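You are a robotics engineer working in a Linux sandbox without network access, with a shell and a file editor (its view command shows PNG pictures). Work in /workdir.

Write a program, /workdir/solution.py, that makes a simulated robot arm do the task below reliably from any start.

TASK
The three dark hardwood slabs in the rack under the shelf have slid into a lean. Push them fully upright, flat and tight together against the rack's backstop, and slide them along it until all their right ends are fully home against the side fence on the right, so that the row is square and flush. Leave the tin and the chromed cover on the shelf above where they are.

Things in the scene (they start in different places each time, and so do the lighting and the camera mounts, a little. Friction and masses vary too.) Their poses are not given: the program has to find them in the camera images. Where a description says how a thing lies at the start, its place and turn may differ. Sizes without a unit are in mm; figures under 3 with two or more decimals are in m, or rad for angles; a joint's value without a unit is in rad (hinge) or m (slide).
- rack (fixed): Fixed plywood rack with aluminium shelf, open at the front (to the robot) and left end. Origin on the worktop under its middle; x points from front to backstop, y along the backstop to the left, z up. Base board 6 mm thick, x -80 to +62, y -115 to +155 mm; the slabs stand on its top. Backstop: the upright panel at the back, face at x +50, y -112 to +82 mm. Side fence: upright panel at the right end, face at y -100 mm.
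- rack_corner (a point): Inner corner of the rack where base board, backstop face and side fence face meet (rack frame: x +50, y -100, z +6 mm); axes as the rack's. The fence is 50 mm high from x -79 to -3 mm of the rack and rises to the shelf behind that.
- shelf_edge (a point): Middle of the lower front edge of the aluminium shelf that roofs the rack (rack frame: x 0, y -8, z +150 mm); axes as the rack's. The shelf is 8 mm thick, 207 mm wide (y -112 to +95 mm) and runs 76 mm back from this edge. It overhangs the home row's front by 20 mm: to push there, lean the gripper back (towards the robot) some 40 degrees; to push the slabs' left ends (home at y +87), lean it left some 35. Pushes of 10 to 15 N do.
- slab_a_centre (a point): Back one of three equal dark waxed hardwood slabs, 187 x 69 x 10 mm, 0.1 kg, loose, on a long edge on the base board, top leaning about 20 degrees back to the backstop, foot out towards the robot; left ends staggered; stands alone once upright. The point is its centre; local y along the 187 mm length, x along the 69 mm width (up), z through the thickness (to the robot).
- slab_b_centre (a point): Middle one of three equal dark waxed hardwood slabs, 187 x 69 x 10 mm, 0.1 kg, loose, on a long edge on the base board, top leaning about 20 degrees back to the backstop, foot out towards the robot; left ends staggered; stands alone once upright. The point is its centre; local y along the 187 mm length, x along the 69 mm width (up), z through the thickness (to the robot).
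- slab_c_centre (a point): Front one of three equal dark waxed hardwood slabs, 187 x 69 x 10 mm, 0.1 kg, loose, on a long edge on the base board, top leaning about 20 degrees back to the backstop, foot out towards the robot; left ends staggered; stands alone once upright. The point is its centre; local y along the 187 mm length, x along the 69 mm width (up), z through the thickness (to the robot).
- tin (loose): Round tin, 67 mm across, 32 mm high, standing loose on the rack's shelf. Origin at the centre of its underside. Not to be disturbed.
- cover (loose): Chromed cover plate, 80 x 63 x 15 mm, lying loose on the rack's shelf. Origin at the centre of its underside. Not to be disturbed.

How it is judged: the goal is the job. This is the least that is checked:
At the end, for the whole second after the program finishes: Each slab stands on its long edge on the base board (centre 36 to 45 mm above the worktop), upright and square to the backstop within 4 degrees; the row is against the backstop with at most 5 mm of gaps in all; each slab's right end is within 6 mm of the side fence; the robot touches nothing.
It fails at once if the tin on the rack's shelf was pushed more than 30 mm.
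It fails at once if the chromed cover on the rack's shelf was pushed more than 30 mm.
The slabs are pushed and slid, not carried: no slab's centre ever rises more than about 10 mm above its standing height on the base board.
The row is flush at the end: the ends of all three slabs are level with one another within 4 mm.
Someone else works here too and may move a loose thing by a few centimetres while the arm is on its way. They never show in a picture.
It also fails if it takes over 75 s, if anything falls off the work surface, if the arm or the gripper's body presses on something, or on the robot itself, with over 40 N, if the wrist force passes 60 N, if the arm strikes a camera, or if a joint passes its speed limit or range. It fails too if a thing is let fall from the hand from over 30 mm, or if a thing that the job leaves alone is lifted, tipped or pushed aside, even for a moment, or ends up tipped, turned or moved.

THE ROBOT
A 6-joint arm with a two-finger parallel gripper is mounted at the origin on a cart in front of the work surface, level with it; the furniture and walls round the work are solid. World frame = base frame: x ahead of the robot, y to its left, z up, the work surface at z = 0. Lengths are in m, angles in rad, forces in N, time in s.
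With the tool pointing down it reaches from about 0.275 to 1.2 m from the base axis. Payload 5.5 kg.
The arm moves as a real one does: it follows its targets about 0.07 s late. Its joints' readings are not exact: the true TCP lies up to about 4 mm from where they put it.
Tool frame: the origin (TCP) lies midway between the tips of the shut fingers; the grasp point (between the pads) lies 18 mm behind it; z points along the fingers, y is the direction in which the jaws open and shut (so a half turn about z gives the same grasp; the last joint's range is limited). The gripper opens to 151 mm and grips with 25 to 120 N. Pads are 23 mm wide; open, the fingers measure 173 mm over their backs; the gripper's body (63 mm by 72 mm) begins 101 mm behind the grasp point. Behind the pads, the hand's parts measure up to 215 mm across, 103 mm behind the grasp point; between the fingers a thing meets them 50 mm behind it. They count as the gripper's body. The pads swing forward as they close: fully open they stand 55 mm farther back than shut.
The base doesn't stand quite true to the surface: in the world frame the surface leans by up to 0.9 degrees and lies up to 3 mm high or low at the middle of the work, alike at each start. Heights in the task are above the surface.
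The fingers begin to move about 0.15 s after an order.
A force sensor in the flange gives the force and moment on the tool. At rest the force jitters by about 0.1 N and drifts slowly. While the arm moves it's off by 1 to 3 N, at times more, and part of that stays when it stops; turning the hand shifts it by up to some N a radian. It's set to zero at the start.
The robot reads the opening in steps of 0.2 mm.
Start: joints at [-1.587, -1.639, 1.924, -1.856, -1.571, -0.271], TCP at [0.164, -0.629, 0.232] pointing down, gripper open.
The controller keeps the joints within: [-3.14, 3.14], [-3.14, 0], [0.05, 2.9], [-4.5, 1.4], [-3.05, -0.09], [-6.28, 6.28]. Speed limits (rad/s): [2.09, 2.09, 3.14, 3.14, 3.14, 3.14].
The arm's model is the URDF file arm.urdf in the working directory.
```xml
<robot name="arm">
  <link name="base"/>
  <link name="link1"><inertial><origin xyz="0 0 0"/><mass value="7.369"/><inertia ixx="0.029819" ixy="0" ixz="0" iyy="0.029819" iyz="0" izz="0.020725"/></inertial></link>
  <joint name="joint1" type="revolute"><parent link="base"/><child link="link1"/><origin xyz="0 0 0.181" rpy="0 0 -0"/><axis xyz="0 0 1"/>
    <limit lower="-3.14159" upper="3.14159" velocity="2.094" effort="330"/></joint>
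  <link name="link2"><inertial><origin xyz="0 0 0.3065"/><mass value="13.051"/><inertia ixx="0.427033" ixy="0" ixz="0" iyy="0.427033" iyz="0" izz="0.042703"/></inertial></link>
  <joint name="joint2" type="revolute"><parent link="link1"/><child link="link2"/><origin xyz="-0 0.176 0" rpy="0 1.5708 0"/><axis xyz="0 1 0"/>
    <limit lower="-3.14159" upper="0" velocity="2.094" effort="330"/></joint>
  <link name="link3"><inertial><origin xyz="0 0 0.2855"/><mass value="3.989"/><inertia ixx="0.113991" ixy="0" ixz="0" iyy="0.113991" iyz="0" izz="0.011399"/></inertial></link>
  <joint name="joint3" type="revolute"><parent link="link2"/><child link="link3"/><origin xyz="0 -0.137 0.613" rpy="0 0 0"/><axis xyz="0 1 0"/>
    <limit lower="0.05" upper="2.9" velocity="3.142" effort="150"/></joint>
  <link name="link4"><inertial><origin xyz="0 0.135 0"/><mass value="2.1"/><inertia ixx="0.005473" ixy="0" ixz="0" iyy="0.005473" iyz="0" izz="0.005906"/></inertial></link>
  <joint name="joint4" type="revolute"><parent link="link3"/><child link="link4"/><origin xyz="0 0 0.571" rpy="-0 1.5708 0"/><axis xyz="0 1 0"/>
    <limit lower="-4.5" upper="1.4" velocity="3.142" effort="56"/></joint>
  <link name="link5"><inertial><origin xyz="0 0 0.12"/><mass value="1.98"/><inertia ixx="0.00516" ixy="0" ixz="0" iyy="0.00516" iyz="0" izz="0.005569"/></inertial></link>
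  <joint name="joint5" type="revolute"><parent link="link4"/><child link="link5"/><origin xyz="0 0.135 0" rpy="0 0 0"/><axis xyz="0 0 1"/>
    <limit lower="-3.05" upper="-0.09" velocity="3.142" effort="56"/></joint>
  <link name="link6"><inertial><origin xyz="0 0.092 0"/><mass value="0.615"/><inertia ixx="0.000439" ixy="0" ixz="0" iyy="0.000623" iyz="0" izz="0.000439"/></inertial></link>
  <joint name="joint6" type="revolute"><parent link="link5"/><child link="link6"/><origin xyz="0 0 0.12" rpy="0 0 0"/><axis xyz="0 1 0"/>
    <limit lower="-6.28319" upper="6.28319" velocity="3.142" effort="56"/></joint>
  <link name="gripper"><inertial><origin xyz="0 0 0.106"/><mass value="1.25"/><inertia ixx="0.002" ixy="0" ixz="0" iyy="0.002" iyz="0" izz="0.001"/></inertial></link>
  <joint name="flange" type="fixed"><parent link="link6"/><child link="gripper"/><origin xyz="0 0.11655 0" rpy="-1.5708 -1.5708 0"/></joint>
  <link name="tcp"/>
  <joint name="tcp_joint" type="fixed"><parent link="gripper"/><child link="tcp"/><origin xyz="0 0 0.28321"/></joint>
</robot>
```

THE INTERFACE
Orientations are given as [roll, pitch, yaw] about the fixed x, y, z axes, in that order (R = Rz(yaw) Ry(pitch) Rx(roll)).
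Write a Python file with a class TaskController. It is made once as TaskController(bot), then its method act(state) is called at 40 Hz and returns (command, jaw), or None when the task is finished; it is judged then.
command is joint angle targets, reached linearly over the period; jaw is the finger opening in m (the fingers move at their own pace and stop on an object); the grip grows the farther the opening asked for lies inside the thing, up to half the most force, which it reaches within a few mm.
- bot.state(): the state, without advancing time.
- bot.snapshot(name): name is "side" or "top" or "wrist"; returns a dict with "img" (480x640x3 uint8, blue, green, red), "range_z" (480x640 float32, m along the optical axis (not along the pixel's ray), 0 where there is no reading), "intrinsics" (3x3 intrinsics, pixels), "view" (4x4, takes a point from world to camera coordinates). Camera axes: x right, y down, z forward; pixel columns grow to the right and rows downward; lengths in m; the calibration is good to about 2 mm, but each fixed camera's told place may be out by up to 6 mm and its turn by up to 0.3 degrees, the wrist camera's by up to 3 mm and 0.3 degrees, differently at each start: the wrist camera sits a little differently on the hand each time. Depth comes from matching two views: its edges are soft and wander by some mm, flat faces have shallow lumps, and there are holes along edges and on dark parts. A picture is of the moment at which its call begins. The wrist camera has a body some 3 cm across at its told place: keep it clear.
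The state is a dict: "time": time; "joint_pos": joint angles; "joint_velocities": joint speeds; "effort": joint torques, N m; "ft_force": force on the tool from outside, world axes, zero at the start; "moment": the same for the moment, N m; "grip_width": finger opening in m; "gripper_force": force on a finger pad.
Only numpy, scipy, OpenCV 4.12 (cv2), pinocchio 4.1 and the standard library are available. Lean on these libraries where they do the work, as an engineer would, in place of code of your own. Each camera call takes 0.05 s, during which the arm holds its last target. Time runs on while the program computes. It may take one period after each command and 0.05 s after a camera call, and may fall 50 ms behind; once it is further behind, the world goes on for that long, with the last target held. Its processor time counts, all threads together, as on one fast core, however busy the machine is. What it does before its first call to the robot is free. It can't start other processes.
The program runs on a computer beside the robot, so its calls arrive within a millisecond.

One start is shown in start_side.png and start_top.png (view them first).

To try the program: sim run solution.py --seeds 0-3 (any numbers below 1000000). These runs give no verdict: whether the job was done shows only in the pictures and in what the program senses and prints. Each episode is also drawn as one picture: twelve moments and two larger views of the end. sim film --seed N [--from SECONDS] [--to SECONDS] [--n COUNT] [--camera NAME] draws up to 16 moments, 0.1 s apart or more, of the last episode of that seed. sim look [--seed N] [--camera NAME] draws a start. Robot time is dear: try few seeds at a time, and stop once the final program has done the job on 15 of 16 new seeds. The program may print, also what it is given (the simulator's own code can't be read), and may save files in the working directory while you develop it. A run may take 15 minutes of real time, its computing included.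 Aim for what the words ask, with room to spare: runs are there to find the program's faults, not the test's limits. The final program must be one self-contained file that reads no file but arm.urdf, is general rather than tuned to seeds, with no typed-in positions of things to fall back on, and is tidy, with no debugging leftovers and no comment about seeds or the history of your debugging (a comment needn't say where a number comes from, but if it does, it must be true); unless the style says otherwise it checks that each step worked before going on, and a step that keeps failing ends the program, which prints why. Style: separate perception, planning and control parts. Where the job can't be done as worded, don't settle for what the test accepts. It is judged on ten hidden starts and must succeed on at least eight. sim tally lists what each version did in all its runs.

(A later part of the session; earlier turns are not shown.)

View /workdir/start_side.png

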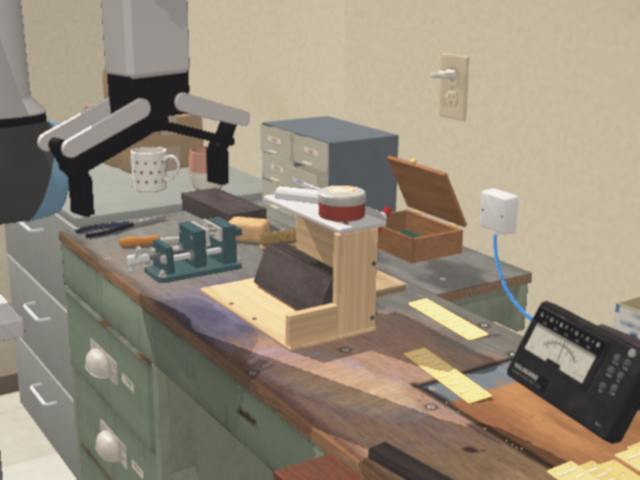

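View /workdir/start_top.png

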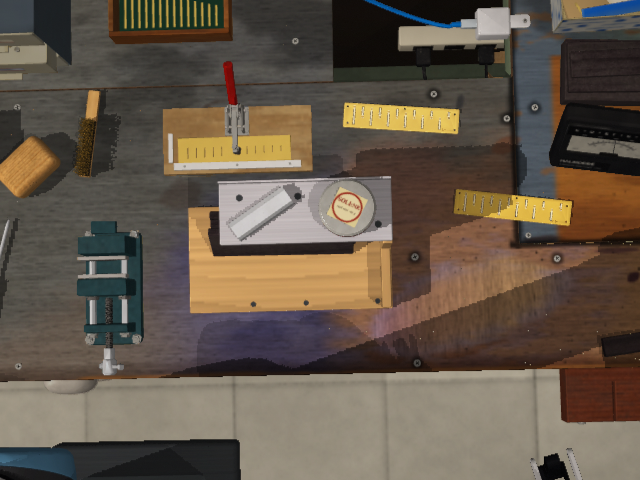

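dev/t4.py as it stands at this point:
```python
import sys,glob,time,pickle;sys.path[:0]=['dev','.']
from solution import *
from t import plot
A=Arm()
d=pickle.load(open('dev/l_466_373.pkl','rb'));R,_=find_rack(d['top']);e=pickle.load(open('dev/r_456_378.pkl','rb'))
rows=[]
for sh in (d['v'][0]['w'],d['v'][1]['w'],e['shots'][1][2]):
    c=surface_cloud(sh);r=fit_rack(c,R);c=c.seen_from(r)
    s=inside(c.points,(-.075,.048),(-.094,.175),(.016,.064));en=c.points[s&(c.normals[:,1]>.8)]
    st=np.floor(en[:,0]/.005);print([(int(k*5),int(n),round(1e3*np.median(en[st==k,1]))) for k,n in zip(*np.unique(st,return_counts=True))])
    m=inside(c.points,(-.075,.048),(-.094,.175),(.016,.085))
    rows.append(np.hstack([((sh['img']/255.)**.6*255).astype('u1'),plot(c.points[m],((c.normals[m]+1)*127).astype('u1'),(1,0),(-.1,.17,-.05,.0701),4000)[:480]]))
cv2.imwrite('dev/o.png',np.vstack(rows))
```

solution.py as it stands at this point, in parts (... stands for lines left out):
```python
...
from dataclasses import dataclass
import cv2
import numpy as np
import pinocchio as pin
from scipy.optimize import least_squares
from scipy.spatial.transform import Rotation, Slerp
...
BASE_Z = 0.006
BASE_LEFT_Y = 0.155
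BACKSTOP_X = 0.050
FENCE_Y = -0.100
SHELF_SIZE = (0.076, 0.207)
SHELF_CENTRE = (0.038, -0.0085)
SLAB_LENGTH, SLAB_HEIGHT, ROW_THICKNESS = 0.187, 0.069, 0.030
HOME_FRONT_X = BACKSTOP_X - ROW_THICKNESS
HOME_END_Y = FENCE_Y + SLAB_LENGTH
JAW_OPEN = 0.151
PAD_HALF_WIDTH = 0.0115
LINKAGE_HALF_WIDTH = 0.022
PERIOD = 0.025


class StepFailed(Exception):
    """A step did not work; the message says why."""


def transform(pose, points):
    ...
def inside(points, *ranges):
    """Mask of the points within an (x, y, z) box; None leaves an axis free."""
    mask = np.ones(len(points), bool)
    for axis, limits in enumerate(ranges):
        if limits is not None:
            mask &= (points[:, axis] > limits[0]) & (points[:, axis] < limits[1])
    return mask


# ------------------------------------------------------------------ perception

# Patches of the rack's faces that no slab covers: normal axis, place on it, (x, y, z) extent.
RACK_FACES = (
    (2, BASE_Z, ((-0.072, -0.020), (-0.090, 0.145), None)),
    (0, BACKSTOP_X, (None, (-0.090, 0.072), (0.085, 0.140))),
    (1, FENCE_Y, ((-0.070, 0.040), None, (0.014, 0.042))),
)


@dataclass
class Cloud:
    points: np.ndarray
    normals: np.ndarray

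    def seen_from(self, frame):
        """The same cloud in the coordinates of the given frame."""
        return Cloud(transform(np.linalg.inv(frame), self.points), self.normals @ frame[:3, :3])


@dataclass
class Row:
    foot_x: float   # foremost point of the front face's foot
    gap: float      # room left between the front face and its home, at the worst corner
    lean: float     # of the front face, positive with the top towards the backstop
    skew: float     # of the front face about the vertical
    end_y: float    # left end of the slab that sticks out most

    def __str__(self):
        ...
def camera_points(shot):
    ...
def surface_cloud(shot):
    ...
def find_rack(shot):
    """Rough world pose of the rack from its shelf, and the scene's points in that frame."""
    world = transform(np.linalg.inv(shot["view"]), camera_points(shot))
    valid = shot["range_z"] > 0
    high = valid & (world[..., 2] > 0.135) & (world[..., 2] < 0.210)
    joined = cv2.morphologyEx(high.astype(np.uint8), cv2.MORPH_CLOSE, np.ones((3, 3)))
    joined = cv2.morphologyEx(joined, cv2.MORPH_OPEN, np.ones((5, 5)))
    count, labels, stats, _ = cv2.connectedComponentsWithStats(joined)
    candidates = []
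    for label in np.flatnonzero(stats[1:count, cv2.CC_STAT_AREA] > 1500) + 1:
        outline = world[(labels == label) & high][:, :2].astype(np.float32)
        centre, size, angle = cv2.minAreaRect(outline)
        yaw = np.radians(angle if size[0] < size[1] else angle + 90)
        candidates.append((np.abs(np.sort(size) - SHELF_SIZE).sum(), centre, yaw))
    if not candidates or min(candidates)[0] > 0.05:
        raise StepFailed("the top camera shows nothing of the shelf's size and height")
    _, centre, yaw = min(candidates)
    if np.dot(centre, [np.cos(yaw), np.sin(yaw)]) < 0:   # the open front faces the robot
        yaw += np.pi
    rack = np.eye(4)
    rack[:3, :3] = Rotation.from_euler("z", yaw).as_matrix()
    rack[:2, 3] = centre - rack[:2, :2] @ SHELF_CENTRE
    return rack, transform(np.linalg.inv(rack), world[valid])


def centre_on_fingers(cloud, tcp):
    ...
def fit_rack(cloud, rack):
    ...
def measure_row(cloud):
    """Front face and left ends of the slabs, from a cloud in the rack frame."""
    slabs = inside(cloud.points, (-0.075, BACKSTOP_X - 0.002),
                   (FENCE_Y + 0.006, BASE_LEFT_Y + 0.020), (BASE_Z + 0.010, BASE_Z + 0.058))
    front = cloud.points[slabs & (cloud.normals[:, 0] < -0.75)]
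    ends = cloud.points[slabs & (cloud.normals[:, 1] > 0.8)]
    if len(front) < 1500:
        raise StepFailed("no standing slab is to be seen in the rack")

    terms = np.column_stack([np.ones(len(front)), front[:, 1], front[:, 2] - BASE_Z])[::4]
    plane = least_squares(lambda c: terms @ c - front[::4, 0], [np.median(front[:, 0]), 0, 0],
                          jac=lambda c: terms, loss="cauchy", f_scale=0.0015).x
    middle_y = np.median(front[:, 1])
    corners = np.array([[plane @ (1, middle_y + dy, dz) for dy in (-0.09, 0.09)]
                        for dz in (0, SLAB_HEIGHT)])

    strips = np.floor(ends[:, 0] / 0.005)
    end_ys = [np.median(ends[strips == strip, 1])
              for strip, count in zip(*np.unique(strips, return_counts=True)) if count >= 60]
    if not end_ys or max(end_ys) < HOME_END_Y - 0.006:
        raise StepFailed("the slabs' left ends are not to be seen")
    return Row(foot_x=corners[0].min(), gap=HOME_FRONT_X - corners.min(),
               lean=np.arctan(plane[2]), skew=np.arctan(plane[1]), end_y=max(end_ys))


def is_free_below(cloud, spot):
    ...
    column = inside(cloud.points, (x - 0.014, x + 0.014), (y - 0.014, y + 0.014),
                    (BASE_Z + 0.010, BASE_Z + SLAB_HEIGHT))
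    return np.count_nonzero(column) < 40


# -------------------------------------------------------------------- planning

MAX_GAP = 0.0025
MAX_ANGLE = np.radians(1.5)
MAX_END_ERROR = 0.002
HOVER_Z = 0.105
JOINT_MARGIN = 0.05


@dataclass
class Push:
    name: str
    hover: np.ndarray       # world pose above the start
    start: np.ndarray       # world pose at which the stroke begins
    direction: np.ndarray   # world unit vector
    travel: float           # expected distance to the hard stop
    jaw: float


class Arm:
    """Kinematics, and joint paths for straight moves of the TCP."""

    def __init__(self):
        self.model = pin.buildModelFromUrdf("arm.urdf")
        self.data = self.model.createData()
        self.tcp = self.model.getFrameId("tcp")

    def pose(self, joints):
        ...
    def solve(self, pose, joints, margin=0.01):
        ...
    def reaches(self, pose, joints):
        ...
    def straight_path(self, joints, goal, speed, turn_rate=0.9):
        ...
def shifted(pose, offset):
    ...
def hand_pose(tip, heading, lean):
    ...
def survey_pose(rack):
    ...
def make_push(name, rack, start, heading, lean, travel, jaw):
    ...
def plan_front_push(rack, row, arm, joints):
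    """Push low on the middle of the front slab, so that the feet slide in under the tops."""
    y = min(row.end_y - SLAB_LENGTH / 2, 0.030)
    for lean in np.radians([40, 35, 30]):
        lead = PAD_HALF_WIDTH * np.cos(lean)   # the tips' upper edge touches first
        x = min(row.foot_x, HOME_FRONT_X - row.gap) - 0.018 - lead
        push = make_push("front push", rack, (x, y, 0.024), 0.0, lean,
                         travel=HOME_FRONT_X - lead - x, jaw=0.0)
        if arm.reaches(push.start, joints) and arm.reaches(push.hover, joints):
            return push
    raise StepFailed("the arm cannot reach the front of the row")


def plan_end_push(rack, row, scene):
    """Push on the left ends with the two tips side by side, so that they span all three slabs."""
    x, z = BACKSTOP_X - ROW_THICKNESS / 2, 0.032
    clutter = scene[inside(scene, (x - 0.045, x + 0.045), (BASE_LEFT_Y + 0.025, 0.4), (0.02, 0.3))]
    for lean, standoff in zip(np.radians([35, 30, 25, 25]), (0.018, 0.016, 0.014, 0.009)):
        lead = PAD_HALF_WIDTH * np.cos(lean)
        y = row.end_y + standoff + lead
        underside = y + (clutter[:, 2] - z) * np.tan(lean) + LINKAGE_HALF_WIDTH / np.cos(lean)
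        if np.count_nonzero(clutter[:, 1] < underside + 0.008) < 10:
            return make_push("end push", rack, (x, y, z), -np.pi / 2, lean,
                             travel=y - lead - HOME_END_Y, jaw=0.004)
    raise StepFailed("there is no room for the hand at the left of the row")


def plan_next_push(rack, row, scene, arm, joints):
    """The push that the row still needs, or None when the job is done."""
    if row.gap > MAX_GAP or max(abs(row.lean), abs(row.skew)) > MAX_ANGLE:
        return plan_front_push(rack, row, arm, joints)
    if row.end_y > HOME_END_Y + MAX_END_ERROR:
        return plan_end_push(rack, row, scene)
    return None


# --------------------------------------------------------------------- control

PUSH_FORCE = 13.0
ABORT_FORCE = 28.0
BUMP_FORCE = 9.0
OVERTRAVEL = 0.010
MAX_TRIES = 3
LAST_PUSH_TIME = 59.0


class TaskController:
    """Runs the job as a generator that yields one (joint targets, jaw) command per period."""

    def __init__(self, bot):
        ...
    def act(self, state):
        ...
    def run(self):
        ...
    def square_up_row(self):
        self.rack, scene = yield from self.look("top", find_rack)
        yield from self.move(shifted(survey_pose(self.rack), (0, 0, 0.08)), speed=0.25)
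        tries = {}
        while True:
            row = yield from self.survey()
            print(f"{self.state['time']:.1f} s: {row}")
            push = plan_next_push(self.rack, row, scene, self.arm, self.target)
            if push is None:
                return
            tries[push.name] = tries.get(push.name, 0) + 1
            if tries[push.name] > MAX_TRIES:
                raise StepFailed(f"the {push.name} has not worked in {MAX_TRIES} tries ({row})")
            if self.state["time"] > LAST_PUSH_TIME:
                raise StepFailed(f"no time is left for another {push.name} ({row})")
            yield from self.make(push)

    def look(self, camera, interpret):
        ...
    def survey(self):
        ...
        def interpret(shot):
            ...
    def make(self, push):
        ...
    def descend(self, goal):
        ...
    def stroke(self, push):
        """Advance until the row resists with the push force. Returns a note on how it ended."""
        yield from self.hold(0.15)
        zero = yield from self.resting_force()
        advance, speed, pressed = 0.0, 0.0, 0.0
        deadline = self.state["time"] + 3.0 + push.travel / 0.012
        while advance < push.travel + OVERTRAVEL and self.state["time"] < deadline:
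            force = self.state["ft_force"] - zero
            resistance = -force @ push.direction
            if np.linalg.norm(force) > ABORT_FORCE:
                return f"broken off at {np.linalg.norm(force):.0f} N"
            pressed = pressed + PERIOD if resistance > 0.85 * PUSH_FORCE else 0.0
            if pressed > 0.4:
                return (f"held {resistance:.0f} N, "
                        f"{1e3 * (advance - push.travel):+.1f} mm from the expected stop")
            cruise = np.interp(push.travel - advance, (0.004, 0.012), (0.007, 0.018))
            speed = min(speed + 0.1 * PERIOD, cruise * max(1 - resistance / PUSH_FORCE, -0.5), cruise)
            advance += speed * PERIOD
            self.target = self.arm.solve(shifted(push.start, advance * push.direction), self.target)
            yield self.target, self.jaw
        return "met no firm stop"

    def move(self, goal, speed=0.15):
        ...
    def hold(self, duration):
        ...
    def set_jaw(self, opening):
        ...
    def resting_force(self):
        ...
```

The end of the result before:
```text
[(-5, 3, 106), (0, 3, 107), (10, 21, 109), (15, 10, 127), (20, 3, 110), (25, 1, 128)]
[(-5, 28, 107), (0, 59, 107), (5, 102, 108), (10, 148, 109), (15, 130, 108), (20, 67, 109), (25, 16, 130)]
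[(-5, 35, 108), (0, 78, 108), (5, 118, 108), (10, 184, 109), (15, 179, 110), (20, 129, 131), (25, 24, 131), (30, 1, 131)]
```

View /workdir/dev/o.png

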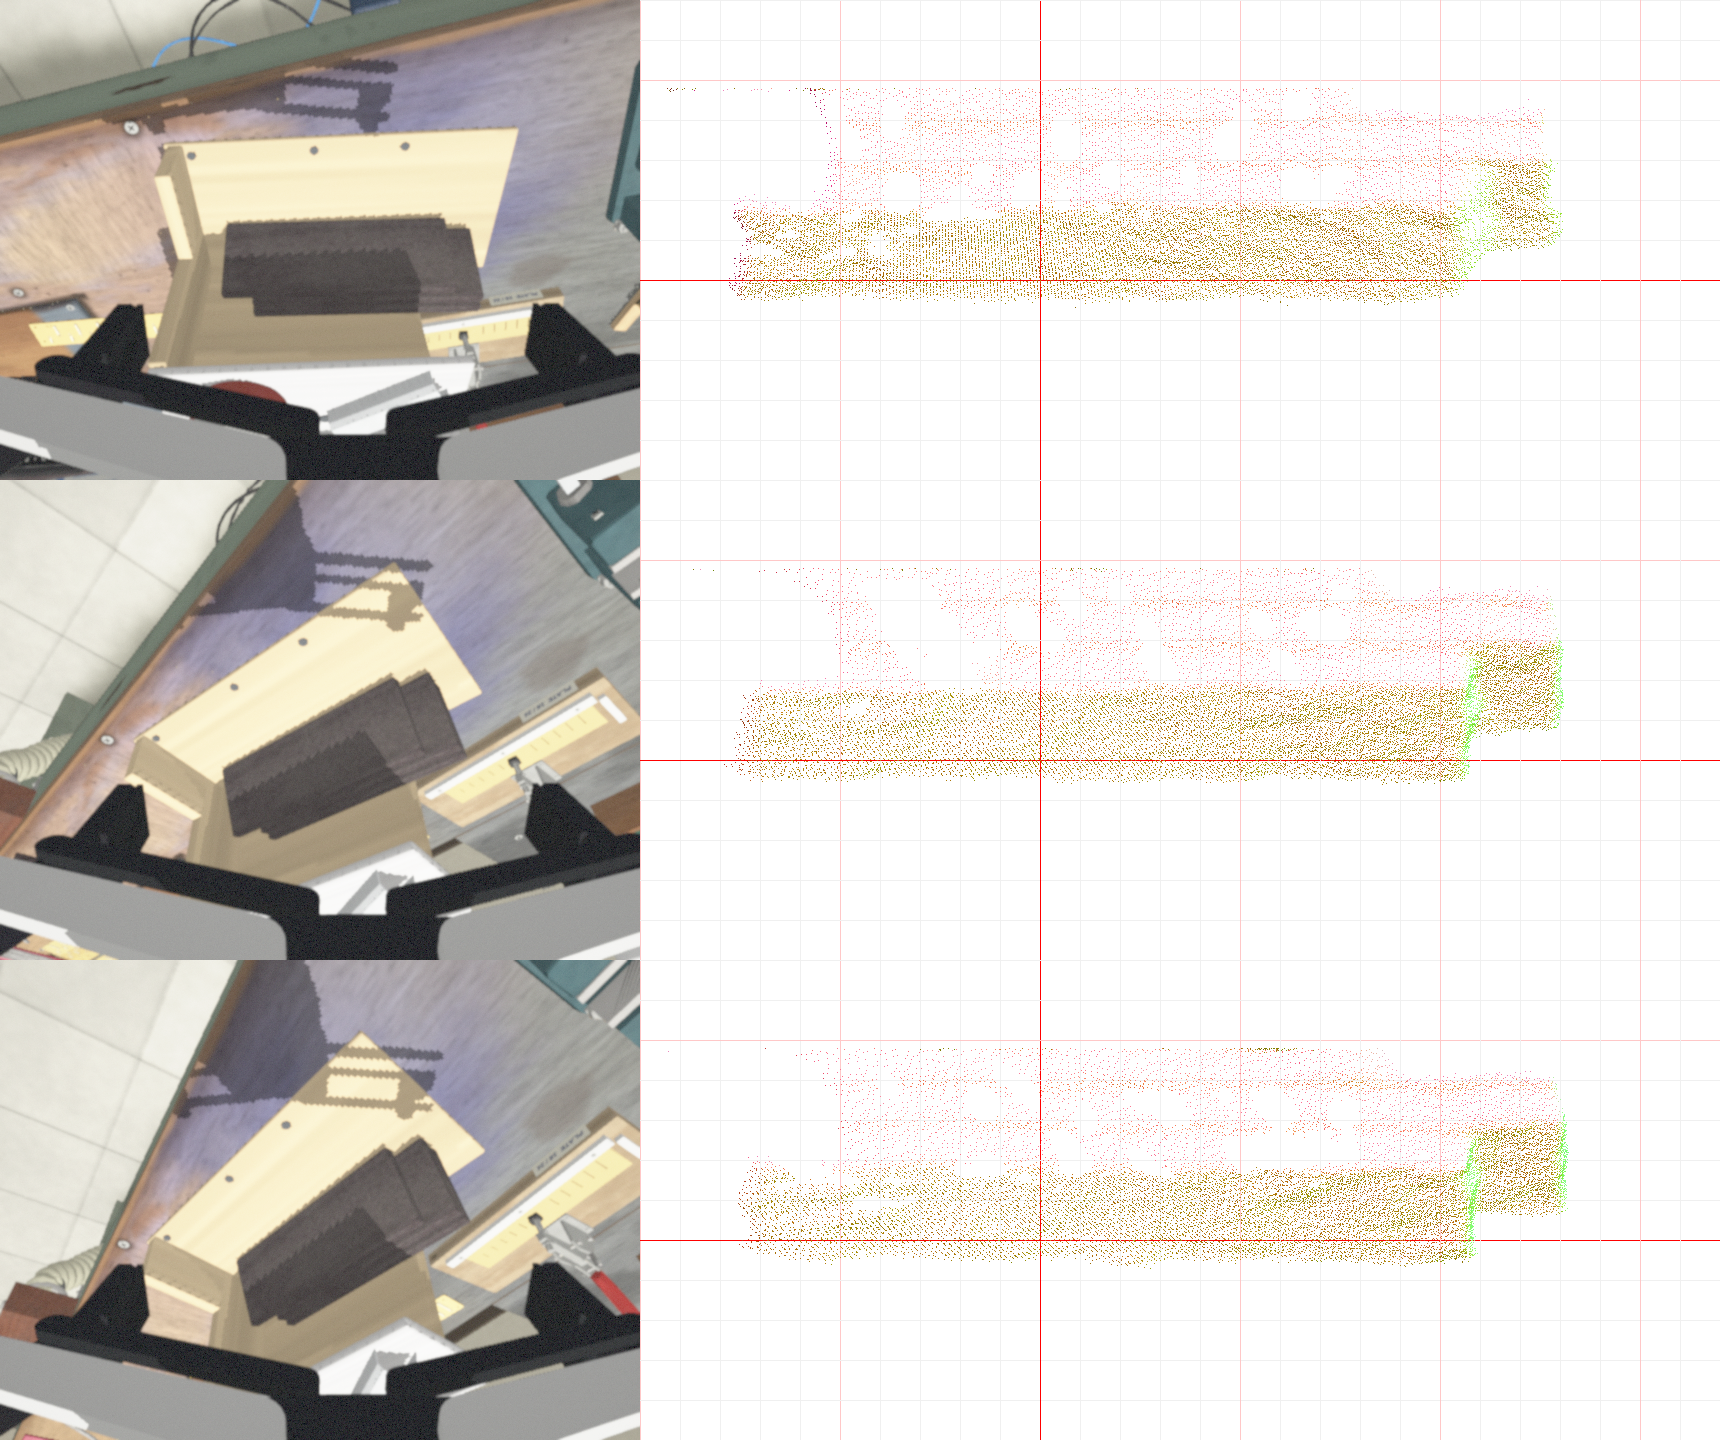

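```bash
cd /workdir; python3 - <<'E'
s=open('solution.py').read()
def rep(a,b):
    global s
    assert s.count(a)==1,a
    s=s.replace(a,b)
rep('''    slabs = inside(cloud.points, (-0.075, BACKSTOP_X - 0.002),
                   (FENCE_Y + 0.006, BASE_LEFT_Y + 0.020), (BASE_Z + 0.010, BASE_Z + 0.058))
    front = cloud.points[slabs & (cloud.normals[:, 0] < -0.75)]
    ends = cloud.points[slabs & (cloud.normals[:, 1] > 0.8)]
''','''    slabs = inside(cloud.points, (-0.075, BACKSTOP_X - 0.002),
                   (FENCE_Y + 0.006, BASE_LEFT_Y + 0.020), (BASE_Z + 0.010, BASE_Z + 0.075))
    front = cloud.points[slabs & (cloud.normals[:, 0] < -0.75)
                         & (cloud.points[:, 2] < BASE_Z + 0.058)]
''')
i=s.index("    strips = np.floor");j=s.index('        raise StepFailed("the slabs\' left')
s=s[:i]+'''    # A narrow end face blurs away in the depth picture, so any face counts for the leftmost end.
    ys = np.sort(cloud.points[slabs, 1])
    end_y = np.median(ys[ys > ys[-30] - 0.002])
    if end_y < HOME_END_Y - 0.006:
'''+s[j:]
rep("end_y=max(end_ys))","end_y=end_y)")
rep('''    return Row(foot_x=corners[0].min(), gap=HOME_FRONT_X - corners.min(),
               lean=np.arctan(plane[2]), skew=np.arctan(plane[1]), end_y=end_y)''','''    return Row(gap=HOME_FRONT_X - corners.min(), lean=np.arctan(plane[2]),
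               skew=np.arctan(plane[1]), end_y=end_y)''')
rep('''    corners = np.array([[plane @ (1, middle_y + dy, dz) for dy in (-0.09, 0.09)]
                        for dz in (0, SLAB_HEIGHT)])''','''    corners = np.array([plane @ (1, middle_y + dy, dz)
                        for dy in (-SLAB_LENGTH / 2, SLAB_LENGTH / 2) for dz in (0, SLAB_HEIGHT)])''')
rep("    foot_x: float   # foremost point of the front face's foot\n","")
rep("x = min(row.foot_x, HOME_FRONT_X - row.gap) - 0.018 - lead","x = HOME_FRONT_X - row.gap - 0.015 - lead")
rep('''MAX_GAP = 0.0025
MAX_ANGLE = np.radians(1.5)
''','''MAX_GAP = 0.0025
MAX_ANGLE = np.radians(2.0)
MAX_GAP_TO_SLIDE = 0.005
''')
i=s.index("def plan_next_push");j=s.index("# --------------------------------------------------------------------- control")
s=s[:i]+'''def next_step(row, just_slid):
    """The push that the row still needs, or None when the job is done.

    Sliding loosens the row a little, so a front push follows even if the row looks tight.
    """
    if row.end_y > HOME_END_Y + MAX_END_ERROR:
        return END_PUSH if row.gap < MAX_GAP_TO_SLIDE else FRONT_PUSH
    if just_slid or row.gap > MAX_GAP or max(abs(row.lean), abs(row.skew)) > MAX_ANGLE:
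        return FRONT_PUSH
    return None


'''+s[j:]
rep("MAX_GAP = 0.0025\n",'FRONT_PUSH, END_PUSH = "front push", "end push"\nMAX_GAP = 0.0025\n')
rep('make_push("front push"','make_push(FRONT_PUSH')
rep('make_push("end push"','make_push(END_PUSH')
i=s.index("        tries = {}");j=s.index("    def look(")
s=s[:i]+'''        steps = []
        while True:
            row = yield from self.survey()
            print(f"{self.state['time']:.1f} s: {row}")
            time_left = self.state["time"] < LAST_PUSH_TIME
            step = next_step(row, just_slid=time_left and steps[-1:] == [END_PUSH])
            if step is None:
                return
            if steps[-MAX_TRIES:] == [step] * MAX_TRIES:
                raise StepFailed(f"the {step} has not worked in {MAX_TRIES} tries ({row})")
            if not time_left:
                raise StepFailed(f"no time is left for another {step} ({row})")
            steps.append(step)
            if step == FRONT_PUSH:
                yield from self.make(plan_front_push(self.rack, row, self.arm, self.target))
            else:
                yield from self.make(plan_end_push(self.rack, row, scene))

'''+s[j:]
rep("(0.004, 0.012), (0.007, 0.018))","(0.004, 0.009), (0.006, 0.014))")
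rep("push.travel / 0.012","push.travel / 0.010")
rep('''            speed = min(speed + 0.1 * PERIOD, cruise * max(1 - resistance / PUSH_FORCE, -0.5), cruise)
''','''            wanted = cruise * np.clip(1 - resistance / PUSH_FORCE, -0.5, 1.0)
            speed = min(wanted, speed + 0.1 * PERIOD)
''')
rep("LAST_PUSH_TIME = 59.0","LAST_PUSH_TIME = 58.0")
rep("    count, labels, stats, _ = cv2","    _, labels, stats, _ = cv2")
rep("stats[1:count,","stats[1:,")
open('solution.py','w').write(s)
E
cat > dev/t5.py <<'E'
import sys,glob,time,pickle;sys.path[:0]=['dev','.']
from solution import *
A=Arm()
d=pickle.load(open('dev/l_466_373.pkl','rb'));R,_=find_rack(d['top']);c=surface_cloud(d['v'][1]['w']);print(measure_row(c.seen_from(fit_rack(c,R))))
for f in sorted(glob.glob('dev/r_*.pkl')):
    d=pickle.load(open(f,'rb'));print(f)
    for n,st,sh in d['shots']:
        if n=='wrist' and st['grip_width']>.1:
            c=surface_cloud(sh);print('  ',measure_row(c.seen_from(fit_rack(c,d['rack']))))
E
python3 dev/t5.py
```

```text
lean 22.1 deg, skew -0.1 deg, gap 28.6 mm, 42.5 mm from home
dev/r_441_397.pkl
   lean 23.1 deg, skew -0.1 deg, gap 30.1 mm, 39.9 mm from home
   lean 0.4 deg, skew -0.0 deg, gap 0.1 mm, 39.9 mm from home
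   lean 0.2 deg, skew 1.0 deg, gap 3.1 mm, -0.9 mm from home
   lean 0.4 deg, skew -0.3 deg, gap 1.3 mm, -1.1 mm from home
dev/r_456_378.pkl
   lean 22.0 deg, skew -0.4 deg, gap 29.4 mm, 43.7 mm from home
   lean -0.2 deg, skew -0.3 deg, gap 0.9 mm, 44.0 mm from home
   lean -0.7 deg, skew 0.1 deg, gap 0.9 mm, 0.0 mm from home
```

```bash
cd /workdir; cat solution.py dev/wrap_tail.py > dev/logged.py; sim run dev/logged.py --seeds 2-7
```

```text
seed 2: ran (43.99 s, 0.12 s of it while the program computed)
  peaks (forces smoothed over 0.04 s; joint_speed as a share of its limit): {'wrist_N': 15.73, 'joint_speed': 0.7}
  printed:
    3.8 s: lean 22.9 deg, skew 0.2 deg, gap 29.7 mm, 34.5 mm from home
    front push: held 13 N, -0.0 mm from the expected stop
    17.4 s: lean 0.3 deg, skew 0.6 deg, gap 0.8 mm, 34.1 mm from home
    end push: held 13 N, +1.0 mm from the expected stop
    31.6 s: lean 0.4 deg, skew 0.9 deg, gap 2.7 mm, -0.9 mm from home
    front push: held 13 N, -0.1 mm from the expected stop
    42.6 s: lean 0.5 deg, skew 0.3 deg, gap 1.0 mm, -1.0 mm from home
    done: the row is upright, tight and home
    dev/r_442_393.pkl yaw -2.3 q3max 2.69
seed 3: ran (45.19 s, 0.07 s of it while the program computed)
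  peaks (forces smoothed over 0.04 s; joint_speed as a share of its limit): {'wrist_N': 16.15, 'joint_speed': 0.7}
  printed:
    3.8 s: lean 22.0 deg, skew -0.1 deg, gap 28.6 mm, 33.5 mm from home
    front push: held 13 N, +3.0 mm from the expected stop
    17.9 s: lean 0.7 deg, skew -0.3 deg, gap 1.4 mm, 34.6 mm from home
    end push: held 13 N, +2.0 mm from the expected stop
    32.3 s: lean 0.9 deg, skew 0.7 deg, gap 2.7 mm, -0.9 mm from home
    front push: held 13 N, +2.9 mm from the expected stop
    43.8 s: lean 0.8 deg, skew 0.0 deg, gap 0.7 mm, -0.5 mm from home
    done: the row is upright, tight and home
    dev/r_451_350.pkl yaw 0.4 q3max 2.72
seed 4: ran (45.11 s, 0.13 s of it while the program computed)
  peaks (forces smoothed over 0.04 s; joint_speed as a share of its limit): {'wrist_N': 16.32, 'joint_speed': 0.7}
  printed:
    4.0 s: lean 23.1 deg, skew 0.2 deg, gap 29.1 mm, 37.8 mm from home
    front push: held 13 N, +2.1 mm from the expected stop
    17.9 s: lean 0.1 deg, skew 0.1 deg, gap -0.2 mm, 38.2 mm from home
    end push: held 13 N, +3.0 mm from the expected stop
    32.4 s: lean 0.7 deg, skew 0.9 deg, gap 3.2 mm, -1.3 mm from home
    front push: held 13 N, +1.5 mm from the expected stop
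    43.7 s: lean 0.9 deg, skew 0.1 deg, gap 0.8 mm, -1.9 mm from home
    done: the row is upright, tight and home
    dev/r_516_379.pkl yaw -9.3 q3max 2.72
seed 5: ran (46.31 s, 0.11 s of it while the program computed)
  peaks (forces smoothed over 0.04 s; joint_speed as a share of its limit): {'wrist_N': 16.46, 'joint_speed': 0.69}
  printed:
    3.9 s: lean 22.5 deg, skew -0.0 deg, gap 28.7 mm, 44.2 mm from home
    front push: held 13 N, +3.2 mm from the expected stop
    18.1 s: lean 0.2 deg, skew -0.3 deg, gap 0.4 mm, 44.4 mm from home
    end push: held 13 N, +3.6 mm from the expected stop
    33.2 s: lean -0.2 deg, skew 0.7 deg, gap 2.1 mm, -1.8 mm from home
    front push: held 13 N, +3.5 mm from the expected stop
    44.9 s: lean 0.1 deg, skew -0.0 deg, gap -0.3 mm, -1.0 mm from home
    done: the row is upright, tight and home
    dev/r_483_341.pkl yaw -5.5 q3max 2.77
seed 6: ran (45.36 s, 0.06 s of it while the program computed)
  peaks (forces smoothed over 0.04 s; joint_speed as a share of its limit): {'wrist_N': 16.23, 'joint_speed': 0.7}
  printed:
    3.9 s: lean 22.5 deg, skew -0.2 deg, gap 30.0 mm, 44.8 mm from home
    front push: held 13 N, +0.9 mm from the expected stop
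    17.6 s: lean 0.8 deg, skew -0.0 deg, gap 1.2 mm, 45.5 mm from home
    end push: held 13 N, +0.8 mm from the expected stop
    32.6 s: lean 0.6 deg, skew 1.2 deg, gap 4.3 mm, 0.3 mm from home
    front push: held 13 N, +1.1 mm from the expected stop
    44.0 s: lean 0.5 deg, skew 0.1 deg, gap 1.2 mm, 0.2 mm from home
    done: the row is upright, tight and home
    dev/r_469_351.pkl yaw -3.7 q3max 2.75
seed 7: ran (44.18 s, 0.05 s of it while the program computed)
  peaks (forces smoothed over 0.04 s; joint_speed as a share of its limit): {'wrist_N': 16.66, 'joint_speed': 0.7}
  printed:
    3.9 s: lean 22.5 deg, skew 0.1 deg, gap 29.5 mm, 41.9 mm from home
    front push: held 13 N, +0.2 mm from the expected stop
    17.6 s: lean -0.8 deg, skew -0.1 deg, gap 0.6 mm, 42.0 mm from home
    end push: held 13 N, +0.6 mm from the expected stop
    31.6 s: lean -1.0 deg, skew 0.9 deg, gap 2.9 mm, 0.2 mm from home
    front push: held 13 N, -0.0 mm from the expected stop
    42.8 s: lean -0.6 deg, skew -0.1 deg, gap 0.8 mm, 0.7 mm from home
    done: the row is upright, tight and home
    dev/r_468_327.pkl yaw -6.6 q3max 2.81
seed 2 drawn, picture: /workdir/pics/film_14_2.png
seed 3 drawn, picture: /workdir/pics/film_14_3.png
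seed 4 drawn, picture: /workdir/pics/film_14_4.png
seed 5 drawn, picture: /workdir/pics/film_14_5.png
seed 6 drawn, picture: /workdir/pics/film_14_6.png
seed 7 drawn, picture: /workdir/pics/film_14_7.png
6 run
```

```bash
cd /workdir; cat > dev/c.py <<'E'
import sys,pickle,glob,os;sys.path[:0]=['dev','.']
from solution import *
A=Arm()
def boxd(P,lo,hi): return np.linalg.norm(np.maximum(np.maximum(np.array(lo)-P,P-np.array(hi)),0),axis=1).min() if len(P) else 1
tiles=[]
for a in sys.argv[1:]:
    f,film=a.split(':');d=pickle.load(open(f,'rb'));R0,sc=find_rack(d['shots'][0][2]);R=d['rack']
    shelf=sc[inside(sc,(-.04,.11),(-.15,.13),(.148,.2))][::4];vise=sc[inside(sc,(-.2,.2),(.18,.45),(.02,.15))][::3]
    m={'shelf':1,'vise':1}
    for st,q in d['log'][::4]:
        T=np.linalg.inv(A.pose(st['joint_pos']))@R;w=st['grip_width'];back=.055*(w/.151)**2;hw=.032+w/2
        for k,P in (('shelf',shelf),('vise',vise)):
            Q=transform(T,P)
            m[k]=min(m[k],boxd(Q,(-.0125,-.017-w/2,-.06-back),(.0125,.017+w/2,-back)),boxd(Q,(-.022,-hw,-.15),(.022,hw,-.055-back*.5)),boxd(Q,(-.036,-.036,-.3),(.036,.036,-.119)),boxd(Q,(.07,-.03,-.245),(.115,.02,-.2)))
    print(f,{k:round(v*1e3) for k,v in m.items()})
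    F=cv2.imread(film);top0=d['shots'][0][2]['img'];top1=cv2.resize(F[675:,600:],(640,480))
    w=[s for s in d['shots'] if s[0]=='wrist'];g=lambda i:((i/255.)**.6*255).astype('u1')
    tiles.append(np.hstack([top0[130:370,170:500],top1[130:370,170:500],g(w[5][2]['img'])[100:340,170:490],g(w[-2][2]['img'])[130:370,100:620],g(w[-1][2]['img'])[190:430,170:530]]))
cv2.imwrite('dev/o.png',np.vstack(tiles))
E
python3 dev/c.py dev/r_442_393.pkl:pics/film_14_2.png dev/r_451_350.pkl:pics/film_14_3.png dev/r_516_379.pkl:pics/film_14_4.png dev/r_483_341.pkl:pics/film_14_5.png dev/r_469_351.pkl:pics/film_14_6.png dev/r_468_327.pkl:pics/film_14_7.png
```

View /workdir/dev/o.png

```text
dev/r_442_393.pkl {'shelf': 22, 'vise': 36}
dev/r_451_350.pkl {'shelf': 21, 'vise': 12}
dev/r_516_379.pkl {'shelf': 23, 'vise': 76}
dev/r_483_341.pkl {'shelf': 24, 'vise': 21}
dev/r_469_351.pkl {'shelf': 24, 'vise': 17}
dev/r_468_327.pkl {'shelf': 25, 'vise': 12}
```

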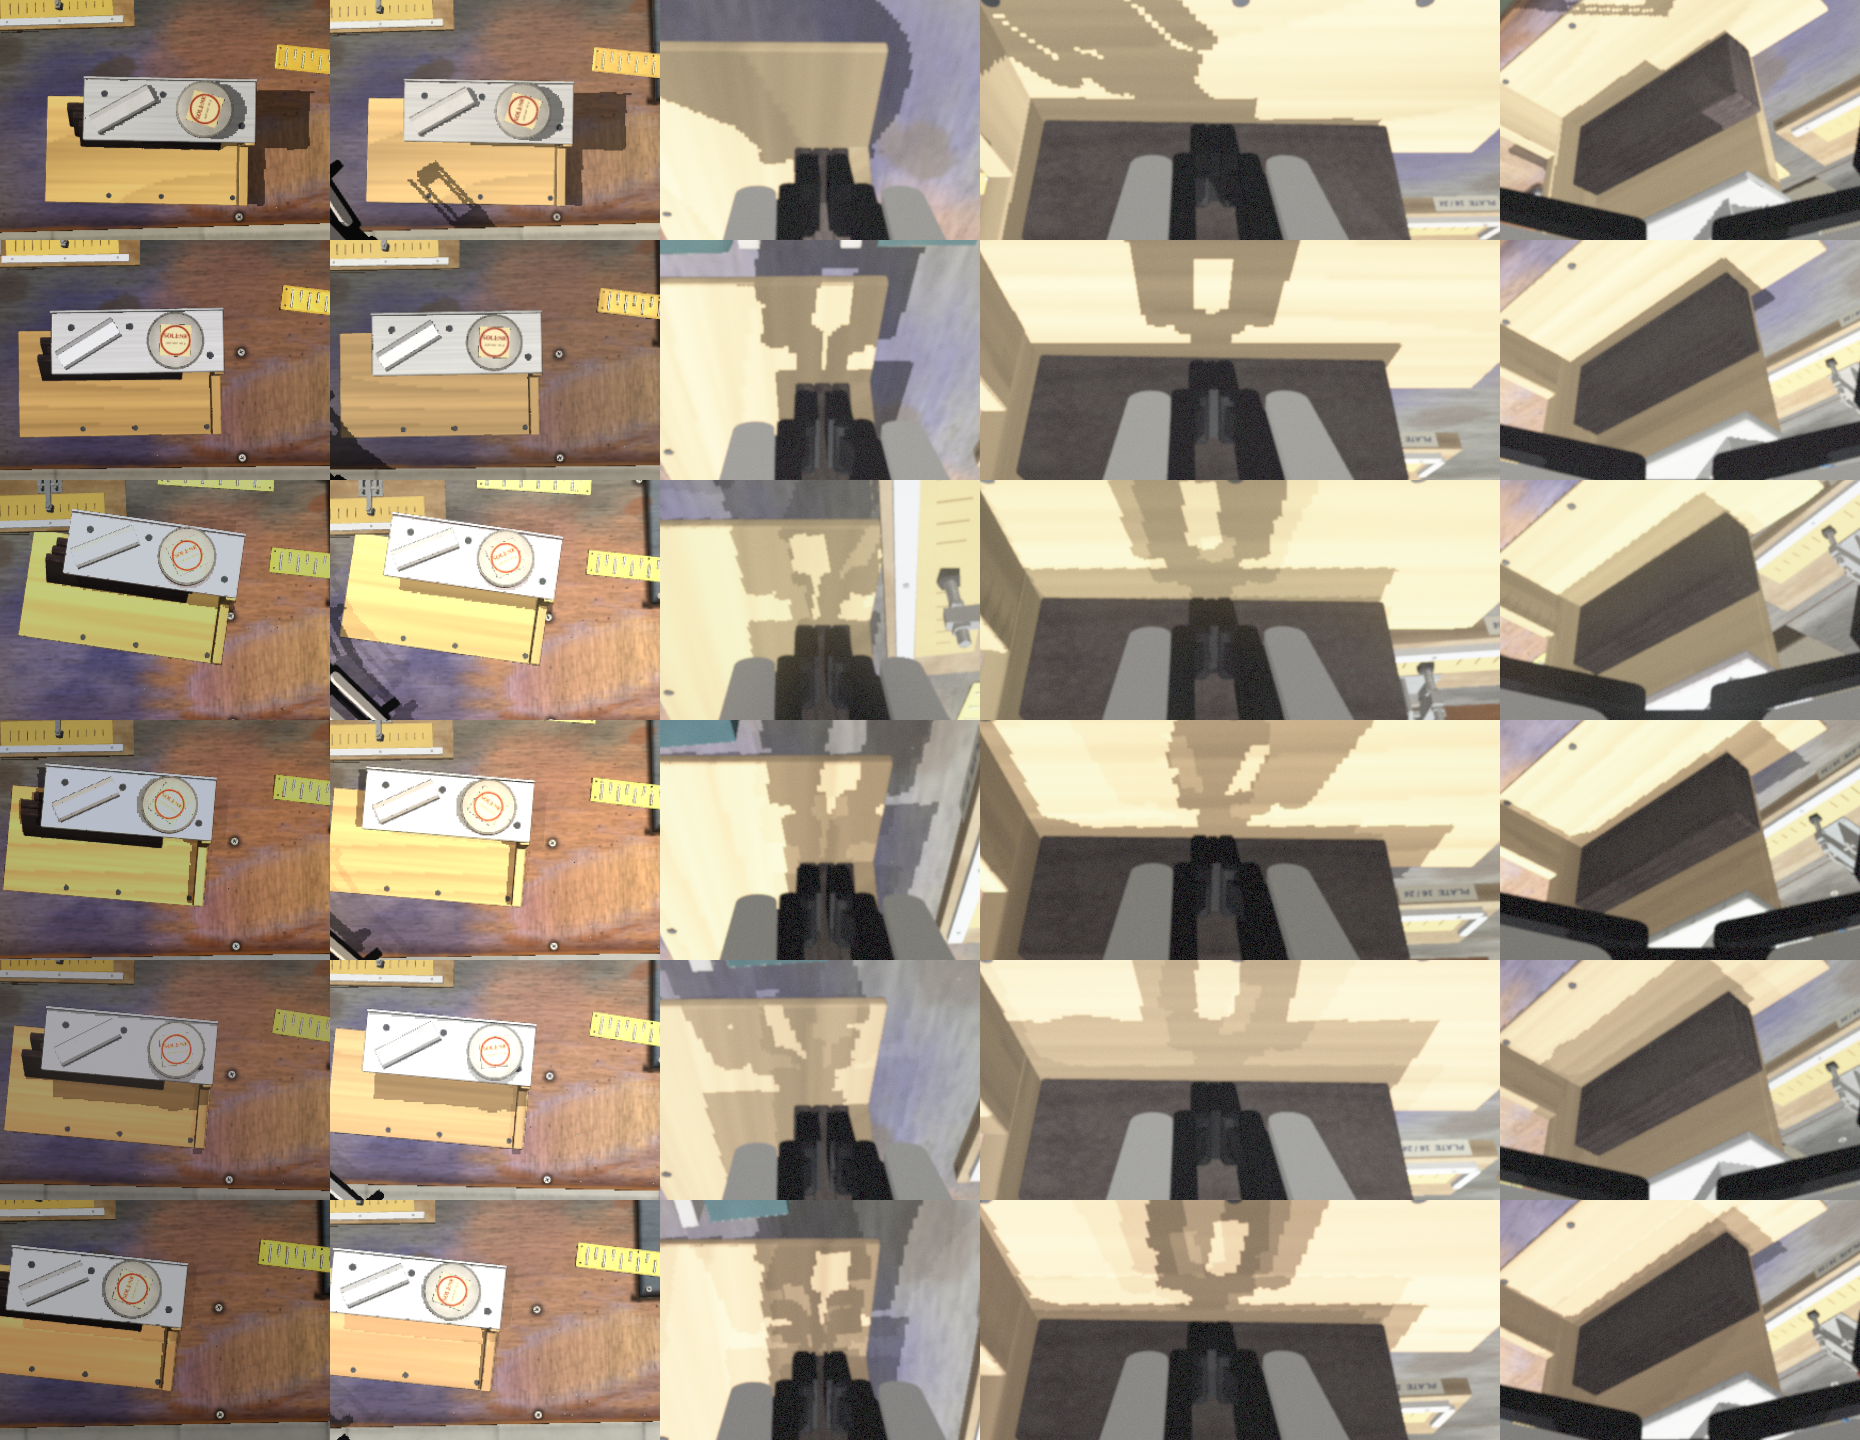

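```bash
cd /workdir; python3 - <<'E'
s=open('solution.py').read()
def rep(a,b):
    global s
    assert s.count(a)==1,a
    s=s.replace(a,b)
rep("LINKAGE_HALF_WIDTH = 0.022\n","")
rep('''JOINT_MARGIN = 0.05
''','''JOINT_MARGIN = 0.05
MIN_CLEARANCE = 0.008

# Boxes round the shut hand in the tool frame (low corner, high corner).
HAND_BOXES = np.array([
    [(-0.0125, -0.019, -0.060), (0.0125, 0.019, 0.000)],    # fingers
    [(-0.022, -0.035, -0.150), (0.022, 0.035, -0.055)],     # linkage
    [(-0.036, -0.036, -0.290), (0.036, 0.036, -0.119)],     # body
    [(0.070, -0.030, -0.245), (0.115, 0.020, -0.200)],      # camera
])

# End pushes in order of preference: lean in degrees, TCP height, standoff from the slabs.
# The later ones need less room at the left of the rack.
END_PUSH_STYLES = ((35, 0.032, 0.018), (30, 0.032, 0.016), (30, 0.044, 0.014),
                   (25, 0.048, 0.012), (25, 0.058, 0.009))
''')
i=s.index("def plan_end_push");j=s.index("def next_step")
s=s[:i]+'''def hand_clearance(pose, points):
    """Distance from the shut hand to the points, disregarding a few strays."""
    local = transform(np.linalg.inv(pose), points)[:, None]
    outside = np.maximum(np.maximum(HAND_BOXES[:, 0] - local, local - HAND_BOXES[:, 1]), 0)
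    distances = np.sort(np.linalg.norm(outside, axis=2).min(axis=1))
    return distances[5] if len(distances) > 5 else np.inf


def plan_end_push(rack, row, scene):
    """Push on the left ends with the two tips side by side, so that they span all three slabs."""
    x = BACKSTOP_X - ROW_THICKNESS / 2
    clutter = scene[inside(scene, (x - 0.07, x + 0.07), (BASE_LEFT_Y + 0.010, 0.45), (0.025, 0.3))]
    options = []
    for degrees, z, standoff in END_PUSH_STYLES:
        lean = np.radians(degrees)
        lead = PAD_HALF_WIDTH * np.cos(lean)
        y = row.end_y + standoff + lead
        push = make_push(END_PUSH, rack, (x, y, z), -np.pi / 2, lean,
                         travel=y - lead - HOME_END_Y, jaw=0.004)
        options.append((hand_clearance(np.linalg.inv(rack) @ push.start, clutter), push))
    clearance, push = max(options, key=lambda option: min(option[0], 2 * MIN_CLEARANCE))
    if clearance < MIN_CLEARANCE:
        raise StepFailed("there is no room for the hand at the left of the row")
    return push


'''+s[j:]
open('solution.py','w').write(s)
E
cat > dev/t6.py <<'E'
import sys,glob,time,pickle,itertools;sys.path[:0]=['dev','.']
from solution import *
A=Arm();d=pickle.load(open('dev/r_451_350.pkl','rb'));R0,sc=find_rack(d['shots'][0][2])
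sc=sc[sc[:,1]>.18];W=transform(d['rack'],sc)
q0=np.array([-1.587, -1.639, 1.924, -1.856, -1.571, -0.271])
for x,y,yaw in itertools.product((.43,.48,.525),(-.315,-.33,-.405),(-15,-5,4)):
    R=np.eye(4);R[:3,:3]=Rotation.from_euler('z',yaw,degrees=True).as_matrix();R[:2,3]=x,y
    S=transform(np.linalg.inv(R),W);row=Row(.031,.39,0,.133);out=''
    try:
        q=q0;P=[]
        def mv(T,v=.15):
            global q
            p=A.straight_path(q,T,v);q=p[-1];P.extend(p)
        mv(shifted(survey_pose(R),(0,0,.08)),.25);mv(survey_pose(R));f=plan_front_push(R,row,A,q);out+='front %d'%round(np.degrees(np.arccos(-f.start[2,2])))
        mv(f.hover);mv(f.start);mv(shifted(f.start,f.direction*f.travel));mv(f.hover);mv(survey_pose(R));out+=' q3 %.2f'%np.max(P,0)[2]
        e=plan_end_push(R,row,S);out+=' end %d z %.3f cl %.0f'%(round(np.degrees(np.arccos(-e.start[2,2]))),e.start[2,3],1e3*hand_clearance(e.start,W[W[:,2]>.025]));mv(e.hover);mv(e.start)
    except StepFailed as ex: out+=' FAIL '+str(ex)
    print(x,y,yaw,out)
E
python3 dev/t6.py
```

```text
0.43 -0.315 -15 front 35 q3 2.84 end 25 z 0.058 cl 21
0.43 -0.315 -5 front 40 q3 2.82 end 25 z 0.058 cl 19
0.43 -0.315 4 front 40 q3 2.74 end 25 z 0.058 cl 19
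0.43 -0.33 -15 front 35 q3 2.83 end 25 z 0.048 cl 22
0.43 -0.33 -5 front 40 q3 2.80 end 25 z 0.048 cl 19
0.43 -0.33 4 front 40 q3 2.72 end 25 z 0.058 cl 23
0.43 -0.405 -15 front 40 q3 2.78 end 35 z 0.032 cl 46
0.43 -0.405 -5 front 40 q3 2.70 end 35 z 0.032 cl 43
0.43 -0.405 4 front 40 q3 2.64 end 35 z 0.032 cl 39
0.48 -0.315 -15 front 35 q3 2.81 end 35 z 0.032 cl 22
0.48 -0.315 -5 front 40 q3 2.80 end 25 z 0.058 cl 18
0.48 -0.315 4 front 40 q3 2.73 end 25 z 0.058 cl 15
0.48 -0.33 -15 front 40 q3 2.85 end 35 z 0.032 cl 30
0.48 -0.33 -5 front 40 q3 2.78 end 25 z 0.058 cl 25
0.48 -0.33 4 front 40 q3 2.71 end 25 z 0.058 cl 23
0.48 -0.405 -15 front 40 q3 2.75 end 35 z 0.032 cl 67
0.48 -0.405 -5 front 40 q3 2.68 end 35 z 0.032 cl 41
0.48 -0.405 4 front 40 q3 2.62 end 35 z 0.032 cl 39
0.525 -0.315 -15 front 40 q3 2.82 end 35 z 0.032 cl 60
0.525 -0.315 -5 front 40 q3 2.77 end 35 z 0.032 cl 26
0.525 -0.315 4 front 40 q3 2.70 end 25 z 0.058 cl 22
0.525 -0.33 -15 front 40 q3 2.80 end 35 z 0.032 cl 65
0.525 -0.33 -5 front 40 q3 2.75 end 35 z 0.032 cl 33
0.525 -0.33 4 front 40 q3 2.68 end 25 z 0.048 cl 21
0.525 -0.405 -15 front 40 q3 2.70 end 35 z 0.032 cl 69
0.525 -0.405 -5 front 40 q3 2.64 end 35 z 0.032 cl 63
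0.525 -0.405 4 front 40 q3 2.58 end 35 z 0.032 cl 42
```

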